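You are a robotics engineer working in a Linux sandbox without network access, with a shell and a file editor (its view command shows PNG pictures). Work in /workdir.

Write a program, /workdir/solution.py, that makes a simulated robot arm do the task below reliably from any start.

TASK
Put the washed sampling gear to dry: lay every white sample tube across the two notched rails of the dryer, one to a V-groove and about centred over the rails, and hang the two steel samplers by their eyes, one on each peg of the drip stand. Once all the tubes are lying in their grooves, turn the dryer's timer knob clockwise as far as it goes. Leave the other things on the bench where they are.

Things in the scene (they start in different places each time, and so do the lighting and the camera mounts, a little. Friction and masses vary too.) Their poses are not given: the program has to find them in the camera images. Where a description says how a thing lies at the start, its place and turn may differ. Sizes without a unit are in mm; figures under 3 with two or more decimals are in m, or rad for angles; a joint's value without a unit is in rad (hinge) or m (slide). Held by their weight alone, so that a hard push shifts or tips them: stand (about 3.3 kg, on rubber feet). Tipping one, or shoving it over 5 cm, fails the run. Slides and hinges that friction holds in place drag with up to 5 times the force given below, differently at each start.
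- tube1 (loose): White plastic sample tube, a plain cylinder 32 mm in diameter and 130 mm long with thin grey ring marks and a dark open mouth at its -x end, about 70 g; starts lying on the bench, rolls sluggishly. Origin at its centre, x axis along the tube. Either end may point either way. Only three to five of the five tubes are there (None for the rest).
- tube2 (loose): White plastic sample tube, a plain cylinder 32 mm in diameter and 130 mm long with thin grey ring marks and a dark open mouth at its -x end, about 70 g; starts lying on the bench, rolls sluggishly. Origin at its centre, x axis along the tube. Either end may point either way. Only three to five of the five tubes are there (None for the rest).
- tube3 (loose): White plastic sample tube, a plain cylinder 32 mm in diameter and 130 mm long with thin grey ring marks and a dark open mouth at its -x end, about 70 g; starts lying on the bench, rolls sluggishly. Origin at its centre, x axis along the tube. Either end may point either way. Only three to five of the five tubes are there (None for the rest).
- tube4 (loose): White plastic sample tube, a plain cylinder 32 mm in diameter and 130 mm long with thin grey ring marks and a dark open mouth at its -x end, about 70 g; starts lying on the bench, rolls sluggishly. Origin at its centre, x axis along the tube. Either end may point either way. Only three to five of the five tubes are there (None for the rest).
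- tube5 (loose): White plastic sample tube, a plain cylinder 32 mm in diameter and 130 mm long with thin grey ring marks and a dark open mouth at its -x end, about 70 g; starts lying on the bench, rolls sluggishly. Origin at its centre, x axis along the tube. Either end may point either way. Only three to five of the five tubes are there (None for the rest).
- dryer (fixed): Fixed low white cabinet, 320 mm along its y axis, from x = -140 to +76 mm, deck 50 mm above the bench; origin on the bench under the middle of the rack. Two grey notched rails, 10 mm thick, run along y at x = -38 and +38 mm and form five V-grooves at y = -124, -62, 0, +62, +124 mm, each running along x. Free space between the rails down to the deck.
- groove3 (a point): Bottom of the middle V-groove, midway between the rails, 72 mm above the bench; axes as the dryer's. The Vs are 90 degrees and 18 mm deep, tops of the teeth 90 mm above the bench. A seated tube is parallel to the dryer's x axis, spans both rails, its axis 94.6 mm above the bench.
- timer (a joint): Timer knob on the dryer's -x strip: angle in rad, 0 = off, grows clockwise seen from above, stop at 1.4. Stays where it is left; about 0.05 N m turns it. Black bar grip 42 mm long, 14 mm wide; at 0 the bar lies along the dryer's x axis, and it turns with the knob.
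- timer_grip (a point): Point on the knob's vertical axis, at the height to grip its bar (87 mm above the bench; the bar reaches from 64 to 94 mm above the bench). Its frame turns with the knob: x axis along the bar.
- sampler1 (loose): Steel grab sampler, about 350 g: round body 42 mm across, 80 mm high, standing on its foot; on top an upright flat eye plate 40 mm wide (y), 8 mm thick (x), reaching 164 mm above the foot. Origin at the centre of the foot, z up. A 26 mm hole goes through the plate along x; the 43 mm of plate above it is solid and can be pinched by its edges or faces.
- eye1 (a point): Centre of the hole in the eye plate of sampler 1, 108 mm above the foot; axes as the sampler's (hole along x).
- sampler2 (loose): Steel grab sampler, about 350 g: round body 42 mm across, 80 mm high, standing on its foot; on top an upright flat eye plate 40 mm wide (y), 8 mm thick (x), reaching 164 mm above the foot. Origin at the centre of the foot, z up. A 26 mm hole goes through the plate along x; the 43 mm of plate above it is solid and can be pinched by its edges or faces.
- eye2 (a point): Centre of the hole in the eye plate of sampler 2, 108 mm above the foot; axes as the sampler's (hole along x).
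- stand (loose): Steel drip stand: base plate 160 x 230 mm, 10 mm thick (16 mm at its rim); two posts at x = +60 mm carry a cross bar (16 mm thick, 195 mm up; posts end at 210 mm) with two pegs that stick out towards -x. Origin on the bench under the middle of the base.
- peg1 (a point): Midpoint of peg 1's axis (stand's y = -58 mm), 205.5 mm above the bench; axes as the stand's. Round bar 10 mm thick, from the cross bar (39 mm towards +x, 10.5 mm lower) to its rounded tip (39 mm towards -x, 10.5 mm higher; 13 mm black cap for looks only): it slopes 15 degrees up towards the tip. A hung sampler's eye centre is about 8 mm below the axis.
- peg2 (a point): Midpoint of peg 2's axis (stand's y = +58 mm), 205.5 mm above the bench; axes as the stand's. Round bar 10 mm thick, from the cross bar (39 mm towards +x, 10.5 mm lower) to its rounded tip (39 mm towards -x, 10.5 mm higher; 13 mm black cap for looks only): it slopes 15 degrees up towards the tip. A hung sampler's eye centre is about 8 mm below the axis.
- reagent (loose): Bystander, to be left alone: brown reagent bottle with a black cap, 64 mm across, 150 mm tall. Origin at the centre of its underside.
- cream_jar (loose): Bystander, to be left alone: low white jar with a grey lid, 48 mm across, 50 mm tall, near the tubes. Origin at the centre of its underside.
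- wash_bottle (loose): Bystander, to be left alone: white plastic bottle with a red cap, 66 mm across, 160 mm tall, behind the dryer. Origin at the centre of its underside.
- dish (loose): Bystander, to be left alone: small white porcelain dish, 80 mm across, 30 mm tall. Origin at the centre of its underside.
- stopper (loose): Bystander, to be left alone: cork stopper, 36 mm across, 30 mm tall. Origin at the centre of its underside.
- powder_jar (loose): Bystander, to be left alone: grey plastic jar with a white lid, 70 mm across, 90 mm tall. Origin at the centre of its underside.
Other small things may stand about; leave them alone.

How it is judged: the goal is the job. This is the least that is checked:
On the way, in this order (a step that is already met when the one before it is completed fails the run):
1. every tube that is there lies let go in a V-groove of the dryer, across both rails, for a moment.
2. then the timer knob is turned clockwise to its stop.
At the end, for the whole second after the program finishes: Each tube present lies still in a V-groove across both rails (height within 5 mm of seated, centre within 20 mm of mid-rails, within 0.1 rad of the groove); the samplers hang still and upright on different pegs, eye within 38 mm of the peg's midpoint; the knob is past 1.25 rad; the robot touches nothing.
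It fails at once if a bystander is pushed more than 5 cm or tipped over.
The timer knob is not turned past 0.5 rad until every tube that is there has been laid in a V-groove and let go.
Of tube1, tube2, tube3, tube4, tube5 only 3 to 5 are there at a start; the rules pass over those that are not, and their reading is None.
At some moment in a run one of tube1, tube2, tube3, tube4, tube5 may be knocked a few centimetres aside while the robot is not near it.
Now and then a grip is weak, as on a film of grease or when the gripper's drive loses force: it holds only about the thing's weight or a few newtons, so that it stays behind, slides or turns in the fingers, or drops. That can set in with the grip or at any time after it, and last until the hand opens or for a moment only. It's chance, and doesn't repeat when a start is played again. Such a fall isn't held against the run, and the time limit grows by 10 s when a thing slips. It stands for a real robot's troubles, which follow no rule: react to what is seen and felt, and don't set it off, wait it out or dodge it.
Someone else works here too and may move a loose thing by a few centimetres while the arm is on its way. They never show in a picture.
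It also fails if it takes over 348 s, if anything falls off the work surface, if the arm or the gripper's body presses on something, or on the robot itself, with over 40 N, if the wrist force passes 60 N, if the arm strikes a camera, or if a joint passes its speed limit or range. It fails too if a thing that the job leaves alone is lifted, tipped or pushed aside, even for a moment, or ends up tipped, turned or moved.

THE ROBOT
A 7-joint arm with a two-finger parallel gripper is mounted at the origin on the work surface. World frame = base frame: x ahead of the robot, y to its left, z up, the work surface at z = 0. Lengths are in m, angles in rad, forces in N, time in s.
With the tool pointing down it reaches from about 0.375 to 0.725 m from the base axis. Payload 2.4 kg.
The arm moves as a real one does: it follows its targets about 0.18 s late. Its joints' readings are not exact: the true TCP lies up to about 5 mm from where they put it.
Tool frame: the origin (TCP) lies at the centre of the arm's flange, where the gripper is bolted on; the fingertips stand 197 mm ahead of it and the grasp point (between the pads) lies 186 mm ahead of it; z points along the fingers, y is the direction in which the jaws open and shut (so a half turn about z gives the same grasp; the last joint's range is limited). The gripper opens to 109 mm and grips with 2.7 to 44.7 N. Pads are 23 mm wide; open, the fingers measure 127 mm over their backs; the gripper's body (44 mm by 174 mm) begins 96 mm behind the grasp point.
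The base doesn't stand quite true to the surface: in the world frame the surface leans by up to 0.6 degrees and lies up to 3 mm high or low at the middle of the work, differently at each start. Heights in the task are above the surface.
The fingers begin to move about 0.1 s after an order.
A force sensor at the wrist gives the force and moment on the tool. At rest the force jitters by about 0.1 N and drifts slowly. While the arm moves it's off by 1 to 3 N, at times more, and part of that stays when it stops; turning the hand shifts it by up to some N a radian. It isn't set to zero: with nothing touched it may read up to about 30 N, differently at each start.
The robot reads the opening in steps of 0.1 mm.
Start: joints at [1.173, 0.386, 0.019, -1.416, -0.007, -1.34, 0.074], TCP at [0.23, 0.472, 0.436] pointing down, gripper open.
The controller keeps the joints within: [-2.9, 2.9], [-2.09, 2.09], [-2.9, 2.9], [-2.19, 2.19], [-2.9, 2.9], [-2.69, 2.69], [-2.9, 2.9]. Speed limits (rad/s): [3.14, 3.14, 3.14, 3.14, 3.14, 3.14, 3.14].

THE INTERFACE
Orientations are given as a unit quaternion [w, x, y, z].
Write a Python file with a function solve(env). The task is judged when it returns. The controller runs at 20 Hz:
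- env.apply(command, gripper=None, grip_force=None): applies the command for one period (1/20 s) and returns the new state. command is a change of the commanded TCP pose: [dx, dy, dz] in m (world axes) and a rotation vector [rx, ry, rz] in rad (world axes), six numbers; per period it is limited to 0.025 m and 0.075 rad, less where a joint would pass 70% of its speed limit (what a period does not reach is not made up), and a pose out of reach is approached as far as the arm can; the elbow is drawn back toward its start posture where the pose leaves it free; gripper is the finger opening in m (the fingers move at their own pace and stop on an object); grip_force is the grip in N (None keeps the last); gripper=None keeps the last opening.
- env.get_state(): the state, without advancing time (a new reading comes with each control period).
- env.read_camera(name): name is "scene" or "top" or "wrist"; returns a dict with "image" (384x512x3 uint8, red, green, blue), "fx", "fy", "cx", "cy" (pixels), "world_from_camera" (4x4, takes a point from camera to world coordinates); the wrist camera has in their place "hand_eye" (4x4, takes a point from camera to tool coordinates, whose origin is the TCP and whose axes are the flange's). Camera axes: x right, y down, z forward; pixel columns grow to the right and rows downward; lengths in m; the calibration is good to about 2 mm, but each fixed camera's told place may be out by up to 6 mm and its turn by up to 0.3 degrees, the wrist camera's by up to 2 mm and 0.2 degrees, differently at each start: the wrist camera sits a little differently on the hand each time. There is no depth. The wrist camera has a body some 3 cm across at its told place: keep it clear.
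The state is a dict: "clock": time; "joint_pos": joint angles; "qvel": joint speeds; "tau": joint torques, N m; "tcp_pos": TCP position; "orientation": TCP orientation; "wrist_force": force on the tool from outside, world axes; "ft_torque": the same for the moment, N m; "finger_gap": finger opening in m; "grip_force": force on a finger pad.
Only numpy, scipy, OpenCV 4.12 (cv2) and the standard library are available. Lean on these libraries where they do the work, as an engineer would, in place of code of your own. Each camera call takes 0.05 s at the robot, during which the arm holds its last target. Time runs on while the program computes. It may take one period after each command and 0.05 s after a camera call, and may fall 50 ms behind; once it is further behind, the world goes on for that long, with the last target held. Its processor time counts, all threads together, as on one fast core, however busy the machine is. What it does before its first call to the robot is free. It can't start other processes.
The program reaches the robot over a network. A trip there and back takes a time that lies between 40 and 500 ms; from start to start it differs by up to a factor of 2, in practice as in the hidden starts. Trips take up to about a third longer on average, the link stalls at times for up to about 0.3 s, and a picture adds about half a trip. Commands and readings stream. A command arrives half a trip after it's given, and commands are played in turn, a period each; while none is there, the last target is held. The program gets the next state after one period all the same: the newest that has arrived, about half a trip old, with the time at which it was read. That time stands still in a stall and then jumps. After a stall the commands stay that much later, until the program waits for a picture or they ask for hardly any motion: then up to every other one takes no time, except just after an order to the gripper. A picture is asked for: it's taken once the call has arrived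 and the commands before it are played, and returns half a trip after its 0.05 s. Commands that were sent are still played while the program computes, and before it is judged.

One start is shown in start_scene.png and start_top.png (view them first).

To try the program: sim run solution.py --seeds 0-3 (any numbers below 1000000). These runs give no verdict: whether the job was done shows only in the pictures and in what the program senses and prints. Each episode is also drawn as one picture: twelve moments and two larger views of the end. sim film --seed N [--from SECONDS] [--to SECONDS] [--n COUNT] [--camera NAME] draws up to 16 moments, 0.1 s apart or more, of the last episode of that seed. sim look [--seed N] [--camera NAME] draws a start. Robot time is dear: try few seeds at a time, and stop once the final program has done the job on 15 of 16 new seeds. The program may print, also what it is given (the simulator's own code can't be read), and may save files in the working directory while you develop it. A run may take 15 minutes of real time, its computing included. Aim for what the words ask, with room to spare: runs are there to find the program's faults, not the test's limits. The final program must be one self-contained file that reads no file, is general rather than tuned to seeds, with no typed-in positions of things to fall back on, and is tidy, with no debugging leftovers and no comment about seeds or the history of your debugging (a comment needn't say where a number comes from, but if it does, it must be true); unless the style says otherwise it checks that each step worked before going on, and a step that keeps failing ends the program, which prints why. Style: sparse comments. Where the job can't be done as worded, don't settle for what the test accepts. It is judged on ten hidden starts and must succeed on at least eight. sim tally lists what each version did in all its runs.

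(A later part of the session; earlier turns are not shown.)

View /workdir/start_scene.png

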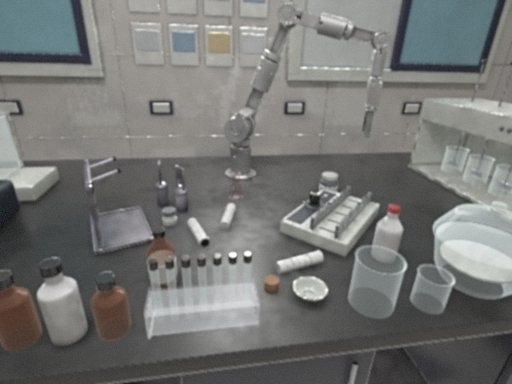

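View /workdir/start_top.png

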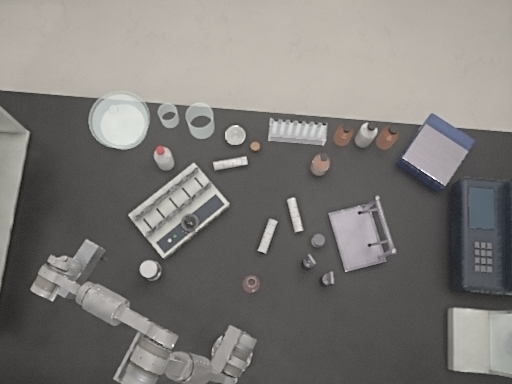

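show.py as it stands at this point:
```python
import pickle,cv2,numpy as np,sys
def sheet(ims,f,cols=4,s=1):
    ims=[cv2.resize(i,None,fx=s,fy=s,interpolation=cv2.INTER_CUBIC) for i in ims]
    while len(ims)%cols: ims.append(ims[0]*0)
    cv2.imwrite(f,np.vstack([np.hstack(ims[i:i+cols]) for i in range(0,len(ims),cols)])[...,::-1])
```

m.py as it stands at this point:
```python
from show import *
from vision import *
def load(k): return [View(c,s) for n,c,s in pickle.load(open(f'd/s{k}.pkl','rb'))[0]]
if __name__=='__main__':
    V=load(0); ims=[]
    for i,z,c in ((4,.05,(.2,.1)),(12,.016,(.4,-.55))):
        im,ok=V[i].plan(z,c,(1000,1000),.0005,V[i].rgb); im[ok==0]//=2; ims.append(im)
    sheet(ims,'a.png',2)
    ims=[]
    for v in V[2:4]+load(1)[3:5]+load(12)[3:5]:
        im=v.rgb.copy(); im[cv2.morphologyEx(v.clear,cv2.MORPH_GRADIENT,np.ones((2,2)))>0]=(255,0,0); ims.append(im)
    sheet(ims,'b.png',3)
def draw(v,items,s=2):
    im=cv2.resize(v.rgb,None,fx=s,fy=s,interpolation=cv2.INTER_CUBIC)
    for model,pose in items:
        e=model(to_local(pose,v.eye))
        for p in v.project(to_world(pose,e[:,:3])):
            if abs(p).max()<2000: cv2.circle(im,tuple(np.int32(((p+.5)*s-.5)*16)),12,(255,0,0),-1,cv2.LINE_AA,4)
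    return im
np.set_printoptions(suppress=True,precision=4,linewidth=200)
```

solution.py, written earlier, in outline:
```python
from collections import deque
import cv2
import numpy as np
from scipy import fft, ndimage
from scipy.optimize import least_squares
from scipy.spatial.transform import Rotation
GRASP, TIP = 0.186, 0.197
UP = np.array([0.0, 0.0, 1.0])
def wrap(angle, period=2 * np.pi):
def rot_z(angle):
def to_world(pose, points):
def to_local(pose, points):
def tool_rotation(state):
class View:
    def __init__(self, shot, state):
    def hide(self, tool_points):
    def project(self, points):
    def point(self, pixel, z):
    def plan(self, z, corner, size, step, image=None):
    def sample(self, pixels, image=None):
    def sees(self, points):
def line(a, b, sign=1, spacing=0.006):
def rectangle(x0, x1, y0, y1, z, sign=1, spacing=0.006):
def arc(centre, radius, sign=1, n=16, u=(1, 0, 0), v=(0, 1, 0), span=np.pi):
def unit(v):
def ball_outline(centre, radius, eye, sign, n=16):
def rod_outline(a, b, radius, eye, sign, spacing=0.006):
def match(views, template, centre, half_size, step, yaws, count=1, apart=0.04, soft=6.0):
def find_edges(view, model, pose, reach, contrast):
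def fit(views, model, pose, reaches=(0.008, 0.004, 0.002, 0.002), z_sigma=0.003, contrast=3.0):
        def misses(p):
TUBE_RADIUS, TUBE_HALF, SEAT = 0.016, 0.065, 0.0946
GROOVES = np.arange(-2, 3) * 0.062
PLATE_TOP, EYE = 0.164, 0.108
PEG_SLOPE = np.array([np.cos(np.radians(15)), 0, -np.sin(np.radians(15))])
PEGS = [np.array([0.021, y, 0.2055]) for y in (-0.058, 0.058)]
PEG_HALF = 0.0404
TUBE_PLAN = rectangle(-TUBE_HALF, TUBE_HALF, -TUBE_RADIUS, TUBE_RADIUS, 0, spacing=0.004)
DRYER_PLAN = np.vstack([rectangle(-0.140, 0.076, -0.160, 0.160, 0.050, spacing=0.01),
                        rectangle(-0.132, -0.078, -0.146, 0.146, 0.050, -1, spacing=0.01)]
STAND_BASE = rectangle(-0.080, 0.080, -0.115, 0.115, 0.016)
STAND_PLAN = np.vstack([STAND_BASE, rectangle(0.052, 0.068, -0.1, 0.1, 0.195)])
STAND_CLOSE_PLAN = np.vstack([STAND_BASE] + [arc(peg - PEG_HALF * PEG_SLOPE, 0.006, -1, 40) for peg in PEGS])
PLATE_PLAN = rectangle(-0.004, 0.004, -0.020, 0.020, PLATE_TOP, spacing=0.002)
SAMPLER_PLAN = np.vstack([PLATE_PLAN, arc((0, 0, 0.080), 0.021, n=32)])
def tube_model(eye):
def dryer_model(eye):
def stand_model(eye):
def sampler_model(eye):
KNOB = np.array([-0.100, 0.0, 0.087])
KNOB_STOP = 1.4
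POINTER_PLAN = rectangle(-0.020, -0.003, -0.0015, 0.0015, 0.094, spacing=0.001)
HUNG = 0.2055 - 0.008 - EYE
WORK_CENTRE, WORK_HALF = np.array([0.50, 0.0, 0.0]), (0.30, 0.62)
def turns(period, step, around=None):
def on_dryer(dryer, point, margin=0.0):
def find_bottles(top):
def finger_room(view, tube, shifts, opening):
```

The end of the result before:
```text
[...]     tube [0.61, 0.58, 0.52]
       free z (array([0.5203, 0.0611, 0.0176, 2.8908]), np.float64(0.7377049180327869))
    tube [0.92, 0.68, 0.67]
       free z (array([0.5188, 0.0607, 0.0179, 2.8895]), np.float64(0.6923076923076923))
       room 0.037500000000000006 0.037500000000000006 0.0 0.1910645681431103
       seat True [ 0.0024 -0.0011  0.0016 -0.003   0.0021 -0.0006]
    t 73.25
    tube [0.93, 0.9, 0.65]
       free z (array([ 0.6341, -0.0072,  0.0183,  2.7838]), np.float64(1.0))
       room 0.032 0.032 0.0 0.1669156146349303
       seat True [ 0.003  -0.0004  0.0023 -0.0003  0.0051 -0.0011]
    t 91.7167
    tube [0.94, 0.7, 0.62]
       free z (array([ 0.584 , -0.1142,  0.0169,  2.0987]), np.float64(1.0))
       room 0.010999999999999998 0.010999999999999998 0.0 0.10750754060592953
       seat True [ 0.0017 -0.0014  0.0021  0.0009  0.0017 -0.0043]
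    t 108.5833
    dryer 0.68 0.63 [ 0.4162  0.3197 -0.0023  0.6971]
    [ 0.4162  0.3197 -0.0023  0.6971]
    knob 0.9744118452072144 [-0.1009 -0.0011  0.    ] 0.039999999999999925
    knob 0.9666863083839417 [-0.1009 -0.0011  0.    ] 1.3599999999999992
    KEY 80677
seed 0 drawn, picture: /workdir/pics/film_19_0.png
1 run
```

```bash
cd /workdir; python3 -c "
from show import *
from solution import *
p,l=pickle.load(open('d/sr0.pkl','rb'))
print([round(s['clock'],1) for n,c,s in p])
sheet([c['image'] for n,c,s in p[17:]],'a.png')
for c,k,s in l[::3]:
    if 67.5<s['clock']<72.5 or 113<s['clock']<123: print(round(s['clock'],2),s['tcp_pos'].round(4),round(tool_rotation(s).as_euler('ZYX')[0],3),s['wrist_force'].round(1),s['ft_torque'].round(2),round(s['finger_gap'],4),round(s['grip_force'],1),c[[2,5]].round(4))
"
```

View /workdir/a.png

```text
[0.2, 2.7, 6.9, 9.4, 11.2, 14.8, 17.9, 19.8, 25.3, 29.9, 33.4, 37.0, 41.5, 43.0, 48.0, 52.8, 54.8, 58.2, 60.2, 68.4, 73.2, 77.1, 86.6, 91.7, 95.5, 103.6, 108.6, 110.7, 112.3, 124.9, 127.8]
67.54 [0.3366 0.4146 0.3234] 0.695 [  9.1  10.4 -20.7] [ 0.19 -0.41 -0.13] 0.0316 20.0 [0. 0.]
67.69 [0.3363 0.4145 0.322 ] 0.695 [  9.5  10.3 -20.4] [ 0.19 -0.4  -0.12] 0.0316 20.0 [0. 0.]
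67.84 [0.3359 0.4142 0.3213] 0.696 [  9.8  10.5 -20. ] [ 0.19 -0.41 -0.13] 0.0316 20.0 [0. 0.]
67.98 [0.3356 0.4138 0.3208] 0.696 [  9.4  10.3 -20.1] [ 0.19 -0.4  -0.13] 0.0316 20.0 [0. 0.]
68.52 [0.3361 0.4145 0.3215] 0.696 [  9.5  10.3 -20.2] [ 0.19 -0.41 -0.12] 0.0316 20.0 [-0.0045  0.0002]
68.67 [0.3362 0.4146 0.3211] 0.695 [  9.6  10.  -19.7] [ 0.17 -0.41 -0.12] 0.0316 20.0 [-0.0045  0.0002]
68.82 [0.3369 0.4157 0.314 ] 0.696 [  9.6  10.9 -19.9] [ 0.2  -0.41 -0.12] 0.0316 20.0 [-0.0022  0.0001]
68.97 [0.3367 0.4157 0.3011] 0.696 [  9.1  10.9 -20.5] [ 0.2  -0.41 -0.12] 0.0316 20.0 [0. 0.]
69.12 [0.3366 0.4157 0.2925] 0.697 [  9.2  10.4 -20.5] [ 0.19 -0.39 -0.13] 0.0316 20.0 [0. 0.]
69.28 [0.3365 0.4157 0.2908] 0.697 [  9.4  10.7 -20.2] [ 0.19 -0.4  -0.12] 0.0316 20.0 [0. 0.]
69.42 [0.3364 0.4155 0.2903] 0.697 [  9.4  10.3 -20.3] [ 0.19 -0.41 -0.12] 0.0316 20.0 [0. 0.]
69.57 [0.3362 0.4152 0.2899] 0.697 [  9.3  10.5 -20.5] [ 0.18 -0.41 -0.12] 0.0316 20.0 [0. 0.]
69.72 [0.336  0.415  0.2897] 0.697 [  9.5  10.4 -20.4] [ 0.18 -0.4  -0.12] 0.0316 20.0 [-0.0005  0.    ]
69.86 [0.3362 0.4153 0.2897] 0.697 [  9.7  10.3 -20.3] [ 0.18 -0.41 -0.12] 0.0316 20.0 [-0.0005  0.    ]
70.02 [0.3364 0.4155 0.2889] 0.697 [  9.7  10.6 -20.4] [ 0.19 -0.41 -0.12] 0.0316 20.0 [-0.0005  0.    ]
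70.17 [0.3365 0.4156 0.2877] 0.697 [  9.5  10.8 -20.3] [ 0.18 -0.41 -0.12] 0.0316 20.0 [-0.0005  0.    ]
70.33 [0.3367 0.4159 0.2865] 0.697 [  9.4  10.6 -20. ] [ 0.19 -0.4  -0.12] 0.0316 20.0 [-0.0005  0.    ]
70.47 [0.3371 0.4156 0.2855] 0.694 [  9.9  10.9 -19.2] [ 0.15 -0.48 -0.13] 0.0316 20.0 [-0.0005  0.    ]
70.62 [0.3382 0.4142 0.2837] 0.692 [ 10.   10.3 -19.8] [ 0.15 -0.44 -0.11] 0.0316 20.0 [-0.0005  0.    ]
70.77 [0.3381 0.4141 0.2832] 0.694 [  8.6   8.2 -10.8] [-0.25 -0.24 -0.13] 0.0316 20.0 [ 0.001  -0.0007]
70.92 [0.3379 0.4142 0.2831] 0.694 [ 7.4  6.7 -4.8] [-0.5   0.04 -0.12] 0.0316 20.0 [0. 0.]
71.08 [0.3381 0.4139 0.2832] 0.694 [ 8.1  8.8 -8.4] [-0.09 -0.15 -0.12] 0.0316 20.0 [0. 0.]
71.22 [0.3381 0.4138 0.2833] 0.694 [  9.6  10.1 -15.3] [ 0.18 -0.4  -0.12] 0.0316 20.0 [0. 0.]
71.38 [0.3382 0.4139 0.2833] 0.694 [  9.4  10.3 -15.6] [ 0.18 -0.41 -0.11] 0.0316 20.0 [0. 0.]
71.52 [0.3382 0.414  0.2832] 0.693 [ 10.   10.2 -18.1] [ 0.16 -0.42 -0.13] 0.0321 0.0 [0. 0.]
71.67 [0.3378 0.4142 0.2825] 0.694 [  9.5  10.3 -19.4] [ 0.18 -0.4  -0.12] 0.0449 0.0 [0. 0.]
71.82 [0.3374 0.4146 0.2829] 0.696 [  9.5  10.4 -19.8] [ 0.18 -0.4  -0.12] 0.046 0.0 [0.0033 0.0001]
71.97 [0.3371 0.4152 0.2833] 0.697 [  9.6  10.4 -19.8] [ 0.18 -0.4  -0.11] 0.046 0.0 [0.0098 0.0003]
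72.12 [0.3378 0.4148 0.2898] 0.695 [  9.8   9.9 -20.9] [ 0.18 -0.39 -0.12] 0.046 0.0 [0.0098 0.0003]
72.28 [0.3382 0.415  0.3133] 0.695 [ 10.5  10.5 -19.9] [ 0.2  -0.39 -0.12] 0.046 0.0 [0.0065 0.0002]
72.42 [0.3381 0.4154 0.3415] 0.694 [ 10.1  10.1 -20.4] [ 0.18 -0.39 -0.12] 0.046 0.0 [0. 0.]
113.14 [0.3369 0.2534 0.3032] 0.661 [  9.8  10.6 -19.9] [ 0.19 -0.4  -0.13] 0.034 0.0 [0. 0.]
113.29 [0.3391 0.255  0.3008] 0.658 [ 10.   10.2 -19.4] [ 0.17 -0.41 -0.12] 0.034 0.0 [0. 0.]
113.45 [0.3395 0.2554 0.3004] 0.657 [  9.7  10.  -19.6] [ 0.17 -0.4  -0.12] 0.034 0.0 [0. 0.]
113.6 [0.3395 0.2555 0.3003] 0.657 [  9.9  10.2 -19.5] [ 0.17 -0.4  -0.12] 0.034 0.0 [-0.001 -0.   ]
113.73 [0.3396 0.2555 0.3003] 0.657 [  9.9   9.9 -19.4] [ 0.17 -0.41 -0.12] 0.034 0.0 [-0.002 -0.   ]
113.9 [0.3399 0.2558 0.2989] 0.657 [ 10.1   9.7 -19.7] [ 0.15 -0.39 -0.12] 0.034 0.0 [-0.002 -0.   ]
114.05 [0.3402 0.2562 0.2938] 0.657 [  9.9  10.6 -19.4] [ 0.17 -0.39 -0.12] 0.034 0.0 [-0.002 -0.   ]
114.2 [0.3396 0.2558 0.2876] 0.657 [ 10.1  10.1 -19. ] [ 0.18 -0.4  -0.13] 0.034 0.0 [-0.002 -0.   ]
114.35 [0.3395 0.2557 0.2816] 0.658 [  9.9   9.9 -19.3] [ 0.17 -0.39 -0.11] 0.034 0.0 [-0.001 -0.   ]
114.5 [0.3395 0.2557 0.2756] 0.658 [  9.8   9.7 -18.9] [ 0.17 -0.41 -0.12] 0.034 0.0 [0. 0.]
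114.64 [0.3395 0.2556 0.2718] 0.657 [ 10.   10.5 -19.8] [ 0.17 -0.41 -0.12] 0.034 0.0 [0. 0.]
114.8 [0.3395 0.2557 0.2707] 0.657 [ 10.   10.2 -19.6] [ 0.18 -0.4  -0.13] 0.034 0.0 [0. 0.]
114.94 [0.3396 0.2555 0.2706] 0.657 [  9.9  10.4 -19.3] [ 0.18 -0.41 -0.12] 0.034 0.0 [0. 0.]
115.1 [0.3397 0.2554 0.2705] 0.657 [  9.7  10.3 -19.4] [ 0.18 -0.4  -0.12] 0.034 0.0 [0. 0.]
115.25 [0.3398 0.2553 0.2705] 0.656 [  9.9  10.4 -19.4] [ 0.18 -0.4  -0.13] 0.0227 0.0 [0. 0.]
115.4 [0.3408 0.2539 0.2706] 0.652 [ 10.5   9.2 -14.9] [ 0.06 -0.51 -0.12] 0.014 15.0 [0. 0.]
115.55 [0.3408 0.2539 0.2706] 0.652 [ 10.8   9.3 -15.7] [ 0.03 -0.51 -0.13] 0.014 15.0 [0. 0.]
115.7 [0.3406 0.2542 0.2706] 0.653 [ 11.1   8.8 -18.7] [-0.01 -0.56 -0.18] 0.014 15.0 [ 0.   -0.01]
115.83 [0.3405 0.2542 0.2706] 0.654 [ 11.4   8.1 -18.2] [-0.11 -0.65 -0.18] 0.014 15.0 [ 0.   -0.02]
116.0 [0.3403 0.2541 0.2706] 0.638 [ 11.4   8.8 -15. ] [-0.12 -0.66 -0.06] 0.014 15.0 [ 0.   -0.02]
116.14 [0.3403 0.2541 0.2706] 0.59 [ 12.4   7.  -15.2] [-0.28 -0.75 -0.06] 0.014 15.0 [ 0.   -0.02]
116.16 [0.3403 0.2541 0.2706] 0.584 [ 11.9   7.1 -15.3] [-0.28 -0.73 -0.06] 0.014 15.0 [-0.   -0.02]
116.45 [0.3403 0.2542 0.2706] 0.484 [ 13.    5.9 -15.6] [-0.46 -0.85 -0.06] 0.014 15.0 [ 0.   -0.02]
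116.6 [0.3403 0.2543 0.2706] 0.457 [ 14.1   5.2 -15.9] [-0.69 -1.05 -0.07] 0.014 15.0 [ 0.   -0.02]
116.75 [0.3404 0.2543 0.2706] 0.409 [ 14.9   4.7 -15.6] [-0.7  -1.03 -0.05] 0.014 15.0 [ 0.   -0.02]
116.9 [0.3404 0.2543 0.2706] 0.352 [ 15.3   4.2 -14.9] [-0.71 -1.02 -0.06] 0.014 15.0 [ 0.   -0.02]
117.04 [0.3403 0.2544 0.2706] 0.295 [ 15.5   4.1 -15.9] [-0.72 -1.   -0.06] 0.014 15.0 [ 0.   -0.02]
117.2 [0.3403 0.2544 0.2706] 0.232 [ 14.8   3.5 -15.5] [-0.73 -1.   -0.06] 0.014 15.0 [-0.   -0.02]
117.34 [0.3403 0.2544 0.2706] 0.176 [ 15.4   3.3 -15.5] [-0.75 -0.98 -0.06] 0.014 15.0 [-0.   -0.02]
117.47 [0.3403 0.2544 0.2706] 0.122 [ 15.4   2.6 -15.1] [-0.76 -0.97 -0.06] 0.014 15.0 [ 0.   -0.02]
117.65 [0.3403 0.2545 0.2706] 0.052 [ 15.8   2.5 -15.5] [-0.76 -0.96 -0.04] 0.014 15.0 [-0.   -0.02]
117.8 [0.3403 0.2545 0.2706] -0.008 [ 16.5   1.4 -14.9] [-0.76 -0.95 -0.05] 0.014 15.0 [ 0.   -0.02]
117.95 [0.3403 0.2545 0.2706] -0.068 [ 16.6   1.4 -15.4] [-0.77 -0.95 -0.04] 0.014 15.0 [ 0.   -0.02]
118.1 [0.3403 0.2545 0.2706] -0.128 [ 16.2   1.  -15.4] [-0.79 -0.93 -0.04] 0.014 15.0 [ 0.   -0.02]
118.24 [0.3403 0.2546 0.2706] -0.184 [ 16.5   0.9 -16. ] [-0.78 -0.91 -0.03] 0.014 15.0 [ 0.   -0.02]
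118.38 [0.3403 0.2546 0.2706] -0.241 [ 16.4   0.3 -15.6] [-0.79 -0.9  -0.04] 0.014 15.0 [ 0.   -0.02]
118.55 [0.3403 0.2546 0.2706] -0.308 [ 17.1  -0.1 -15.7] [-0.8  -0.9  -0.03] 0.014 15.0 [ 0.   -0.02]
118.68 [0.3403 0.2546 0.2706] -0.361 [ 16.8  -0.7 -15.1] [-0.8  -0.88 -0.02] 0.014 15.0 [ 0.   -0.02]
118.85 [0.3403 0.2546 0.2706] -0.428 [ 16.3  -1.5 -15.5] [-0.8  -0.87 -0.03] 0.014 15.0 [ 0.   -0.02]
118.99 [0.3403 0.2547 0.2706] -0.484 [ 16.6  -2.5 -15.6] [-0.8  -0.86 -0.02] 0.014 15.0 [ 0.   -0.02]
119.13 [0.3403 0.2547 0.2706] -0.541 [ 16.1  -2.9 -16. ] [-0.8  -0.84 -0.02] 0.014 15.0 [ 0.   -0.02]
119.29 [0.3404 0.2547 0.2706] -0.604 [ 16.4  -3.1 -15.9] [-0.8  -0.84 -0.02] 0.014 15.0 [ 0.   -0.02]
119.45 [0.3404 0.2547 0.2706] -0.668 [ 16.7  -3.3 -15.8] [-0.8  -0.82 -0.02] 0.014 15.0 [0. 0.]
119.6 [0.3403 0.2549 0.2706] -0.72 [ 15.6  -4.5 -15.9] [-0.85 -0.87  0.31] 0.0141 15.1 [0. 0.]
119.75 [0.3402 0.2551 0.2705] -0.769 [ 15.9  -5.  -15.7] [-0.91 -0.96  0.42] 0.015 15.8 [0. 0.]
119.9 [0.3402 0.2553 0.2705] -0.79 [ 15.2  -5.5 -12. ] [-0.99 -0.88  0.45] 0.0154 16.2 [0. 0.]
120.04 [0.3403 0.2556 0.2704] -0.793 [ 14.8  -6.  -10.1] [-1.06 -0.82  0.49] 0.0155 16.4 [0. 0.]
120.17 [0.3405 0.2558 0.2705] -0.794 [ 15.   -6.2 -12.4] [-1.12 -0.88  0.5 ] 0.0155 16.5 [0. 0.]
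120.34 [0.3406 0.2558 0.2705] -0.794 [ 15.   -6.  -12.2] [-1.12 -0.88  0.5 ] 0.0155 16.5 [0. 0.]
120.48 [0.3396 0.2566 0.2698] -0.814 [ 12.8  -3.1 -19.3] [-0.24 -0.32 -0.07] 0.0179 0.0 [0. 0.]
120.63 [0.3368 0.26   0.2689] -0.801 [ 12.5  -1.3 -19.2] [-0.13 -0.25 -0.07] 0.0256 0.0 [0. 0.]
120.8 [0.3387 0.2575 0.2698] -0.802 [ 11.8  -1.4 -19.4] [-0.15 -0.24 -0.07] 0.026 0.0 [0.005 0.   ]
120.95 [0.3393 0.2563 0.2702] -0.803 [ 12.   -1.2 -19.5] [-0.14 -0.25 -0.08] 0.026 0.0 [0.005 0.   ]
121.1 [0.3392 0.2554 0.2719] -0.804 [ 11.7  -2.1 -19.9] [-0.14 -0.24 -0.06] 0.026 0.0 [0.005 0.   ]
121.24 [0.3387 0.2547 0.2815] -0.804 [ 12.5  -2.8 -19.1] [-0.14 -0.25 -0.06] 0.026 0.0 [0.005 0.   ]
121.39 [0.3396 0.2555 0.296 ] -0.803 [ 12.8  -1.8 -19.7] [-0.13 -0.25 -0.07] 0.026 0.0 [0. 0.]
121.55 [0.3394 0.2558 0.3118] -0.802 [ 12.4  -2.3 -18.4] [-0.14 -0.25 -0.08] 0.026 0.0 [0. 0.]
121.7 [0.3395 0.2557 0.325 ] -0.802 [ 12.1  -1.1 -19.2] [-0.15 -0.25 -0.07] 0.026 0.0 [0. 0.]
121.85 [0.3395 0.2556 0.3294] -0.803 [ 12.   -1.  -19.7] [-0.14 -0.24 -0.07] 0.026 0.0 [0. 0.]
122.0 [0.3396 0.2556 0.3302] -0.803 [ 12.   -1.3 -19.6] [-0.14 -0.25 -0.07] 0.026 0.0 [0. 0.]
122.14 [0.3399 0.2558 0.3307] -0.803 [ 12.3  -1.4 -19.8] [-0.13 -0.23 -0.08] 0.026 0.0 [0. 0.]
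122.3 [0.3402 0.256  0.3311] -0.803 [ 12.2  -1.6 -19.9] [-0.14 -0.24 -0.06] 0.026 0.0 [0.0013 0.    ]
122.44 [0.3401 0.2559 0.331 ] -0.803 [ 12.3  -1.4 -19.8] [-0.14 -0.24 -0.07] 0.026 0.0 [0.     0.0288]
122.58 [0.3398 0.2557 0.3313] -0.803 [ 12.   -1.2 -20. ] [-0.14 -0.24 -0.07] 0.026 0.0 [0.     0.0577]
122.75 [0.3386 0.2546 0.3339] -0.801 [ 11.9  -1.6 -19.6] [-0.17 -0.21 -0.07] 0.026 0.0 [0.     0.0577]
122.9 [0.3387 0.2549 0.3361] -0.743 [ 12.4  -1.1 -19.1] [-0.12 -0.25 -0.07] 0.026 0.0 [0.     0.0577]
```

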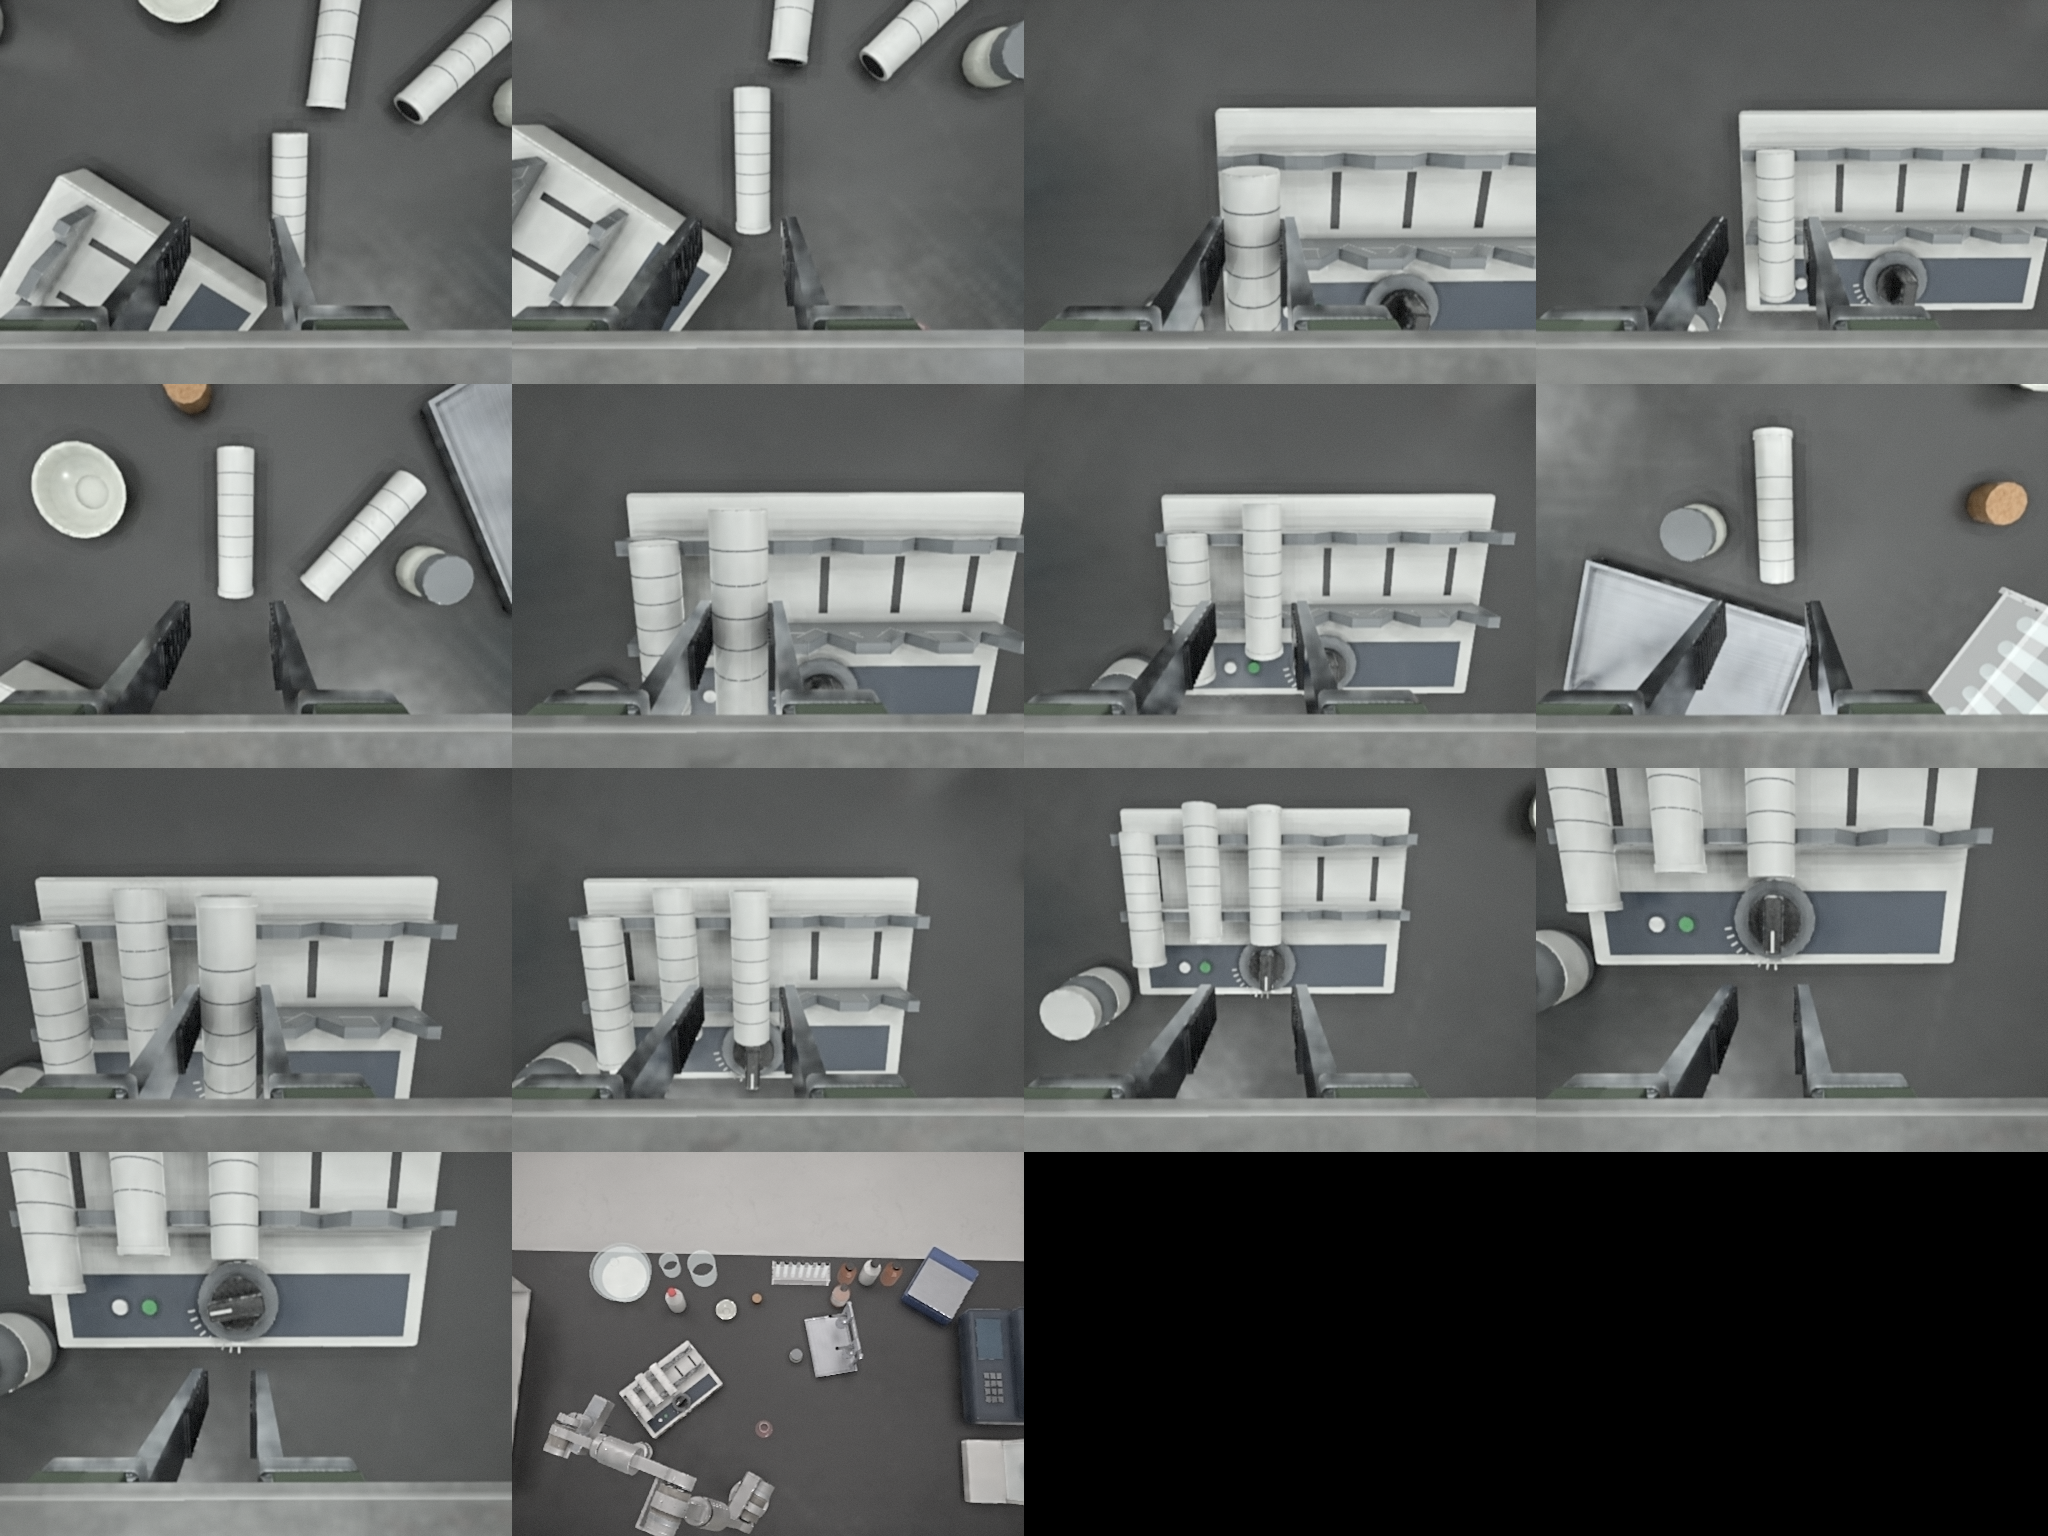

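```bash
cd /workdir; cat > t8.py <<'E'
from m import *
from solution import *
V=load('r0'); p_,l=pickle.load(open('d/sr0.pkl','rb'))
for c,k,s in l[::3]:
    if 24<s['clock']<28.5: print(round(s['clock'],2),s['tcp_pos'].round(4),s['wrist_force'].round(1),round(s['finger_gap'],4),c[2].round(4))
for i,p in ((21,[0.6341,-0.0072,0.016,2.7838]),(24,[0.584,-0.1142,0.016,2.0987])):
    v=V[i]; p,q=fit([v],tube_model,p)
    x=np.arange(-.075,.075,.0005); pr=v.sample(v.project(to_world(p,np.c_[x,x*0,x*0+.016])))
    from scipy.signal import find_peaks
    print(x[find_peaks(-pr,prominence=15)[0]], pr[::4].round())
E
python3 t8.py
```

```text
24.06 [ 0.5276 -0.3272  0.4337] [  8.2  -4.7 -24.6] 0.0396 -0.0003
24.3 [ 0.5287 -0.3329  0.4322] [  8.6  -5.  -24.1] 0.0396 0.0
24.44 [ 0.5292 -0.3359  0.4314] [  7.9  -5.3 -23.7] 0.0396 0.0
24.58 [ 0.5298 -0.3385  0.4307] [  8.4  -4.6 -23.5] 0.0396 0.0
24.75 [ 0.53   -0.3409  0.4301] [  7.7  -4.9 -24. ] 0.0396 0.0
24.89 [ 0.5302 -0.3411  0.43  ] [  8.1  -4.5 -24. ] 0.0396 0.0
25.45 [ 0.5304 -0.3413  0.4299] [  8.1  -4.7 -24. ] 0.0396 -0.0002
25.6 [ 0.5304 -0.3413  0.4299] [  8.1  -4.9 -24. ] 0.0396 -0.0004
25.75 [ 0.5305 -0.3414  0.4299] [  7.9  -4.7 -23.6] 0.0396 -0.0004
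25.78 [ 0.5306 -0.3414  0.4299] [  8.3  -4.5 -23.7] 0.0396 -0.0004
26.05 [ 0.5304 -0.3413  0.4279] [  8.2  -4.9 -23.6] 0.0396 -0.0004
26.21 [ 0.5303 -0.3412  0.4272] [  8.2  -5.1 -23.9] 0.0396 -0.0004
26.35 [ 0.5303 -0.3412  0.4263] [  8.3  -5.1 -23.9] 0.0396 -0.0004
26.51 [ 0.5302 -0.3412  0.4252] [  8.2  -4.9 -23.9] 0.0396 -0.0004
26.66 [ 0.5301 -0.3411  0.4241] [  8.1  -4.6 -23.7] 0.0396 -0.0004
26.8 [ 0.5301 -0.3411  0.4231] [  8.   -5.3 -24. ] 0.0396 -0.0004
26.92 [ 0.5301 -0.3411  0.4221] [  8.2  -4.9 -24.1] 0.0396 -0.0004
26.92 [ 0.5301 -0.3411  0.4221] [  8.2  -4.9 -24.1] 0.0396 -0.0004
27.24 [ 0.5302 -0.3414  0.4198] [  8.3  -4.9 -21.1] 0.0396 -0.0004
27.38 [ 0.5301 -0.3421  0.4192] [  8.1  -5.4 -18.3] 0.0396 0.0013
27.55 [ 0.5293 -0.3438  0.4185] [  9.5  -5.7 -14.9] 0.0396 0.0
27.7 [ 0.529  -0.3442  0.4182] [  9.6  -6.4 -14.2] 0.0396 0.0
27.85 [ 0.5288 -0.344   0.4184] [ 10.   -7.1 -16.3] 0.0396 0.0
28.01 [ 0.5287 -0.3438  0.4188] [ 10.3  -7.8 -17.4] 0.0396 0.0
28.15 [ 0.5298 -0.3407  0.4185] [  9.9  -4.7 -20.8] 0.0509 0.0
28.3 [ 0.5309 -0.3385  0.4191] [  8.1  -4.7 -19.5] 0.0615 0.0
28.42 [ 0.5306 -0.339   0.4197] [  8.1  -4.8 -19.2] 0.062 0.0019
28.42 [ 0.5306 -0.339   0.4197] [  8.1  -4.8 -19.2] 0.062 0.0019
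[-0.0665 -0.0445 -0.027  -0.009   0.009   0.027   0.067 ] [ 95.  84.  88.  86.  78. 170. 239. 230. 228. 227. 227. 226. 227. 227. 228. 194. 224. 225. 224. 225. 225. 224. 225. 225. 205. 225. 226. 225. 224. 224. 225. 227. 227. 195. 227. 227. 226. 225. 226.
 226. 228. 228. 196. 227. 228. 227. 227. 228. 229. 230. 229. 215. 230. 232. 233. 233. 233. 234. 234. 234. 234. 235. 235. 234. 234. 234. 234. 225. 228. 232. 162.  73.  81.  85.  89.]
[-0.067  -0.0445 -0.027  -0.009   0.009   0.027   0.0665] [104. 101.  99.  95.  86. 187. 251. 246. 243. 243. 243. 243. 241. 239. 238. 214. 228. 233. 231. 230. 229. 228. 228. 228. 197. 223. 224. 225. 226. 226. 227. 227. 226. 194. 222. 225. 224. 224. 223.
 222. 222. 222. 192. 223. 221. 219. 219. 221. 223. 224. 225. 193. 224. 226. 227. 229. 229. 229. 229. 228. 229. 229. 230. 232. 230. 227. 224. 223. 229. 237. 163.  80.  89.  86.  89.]
```

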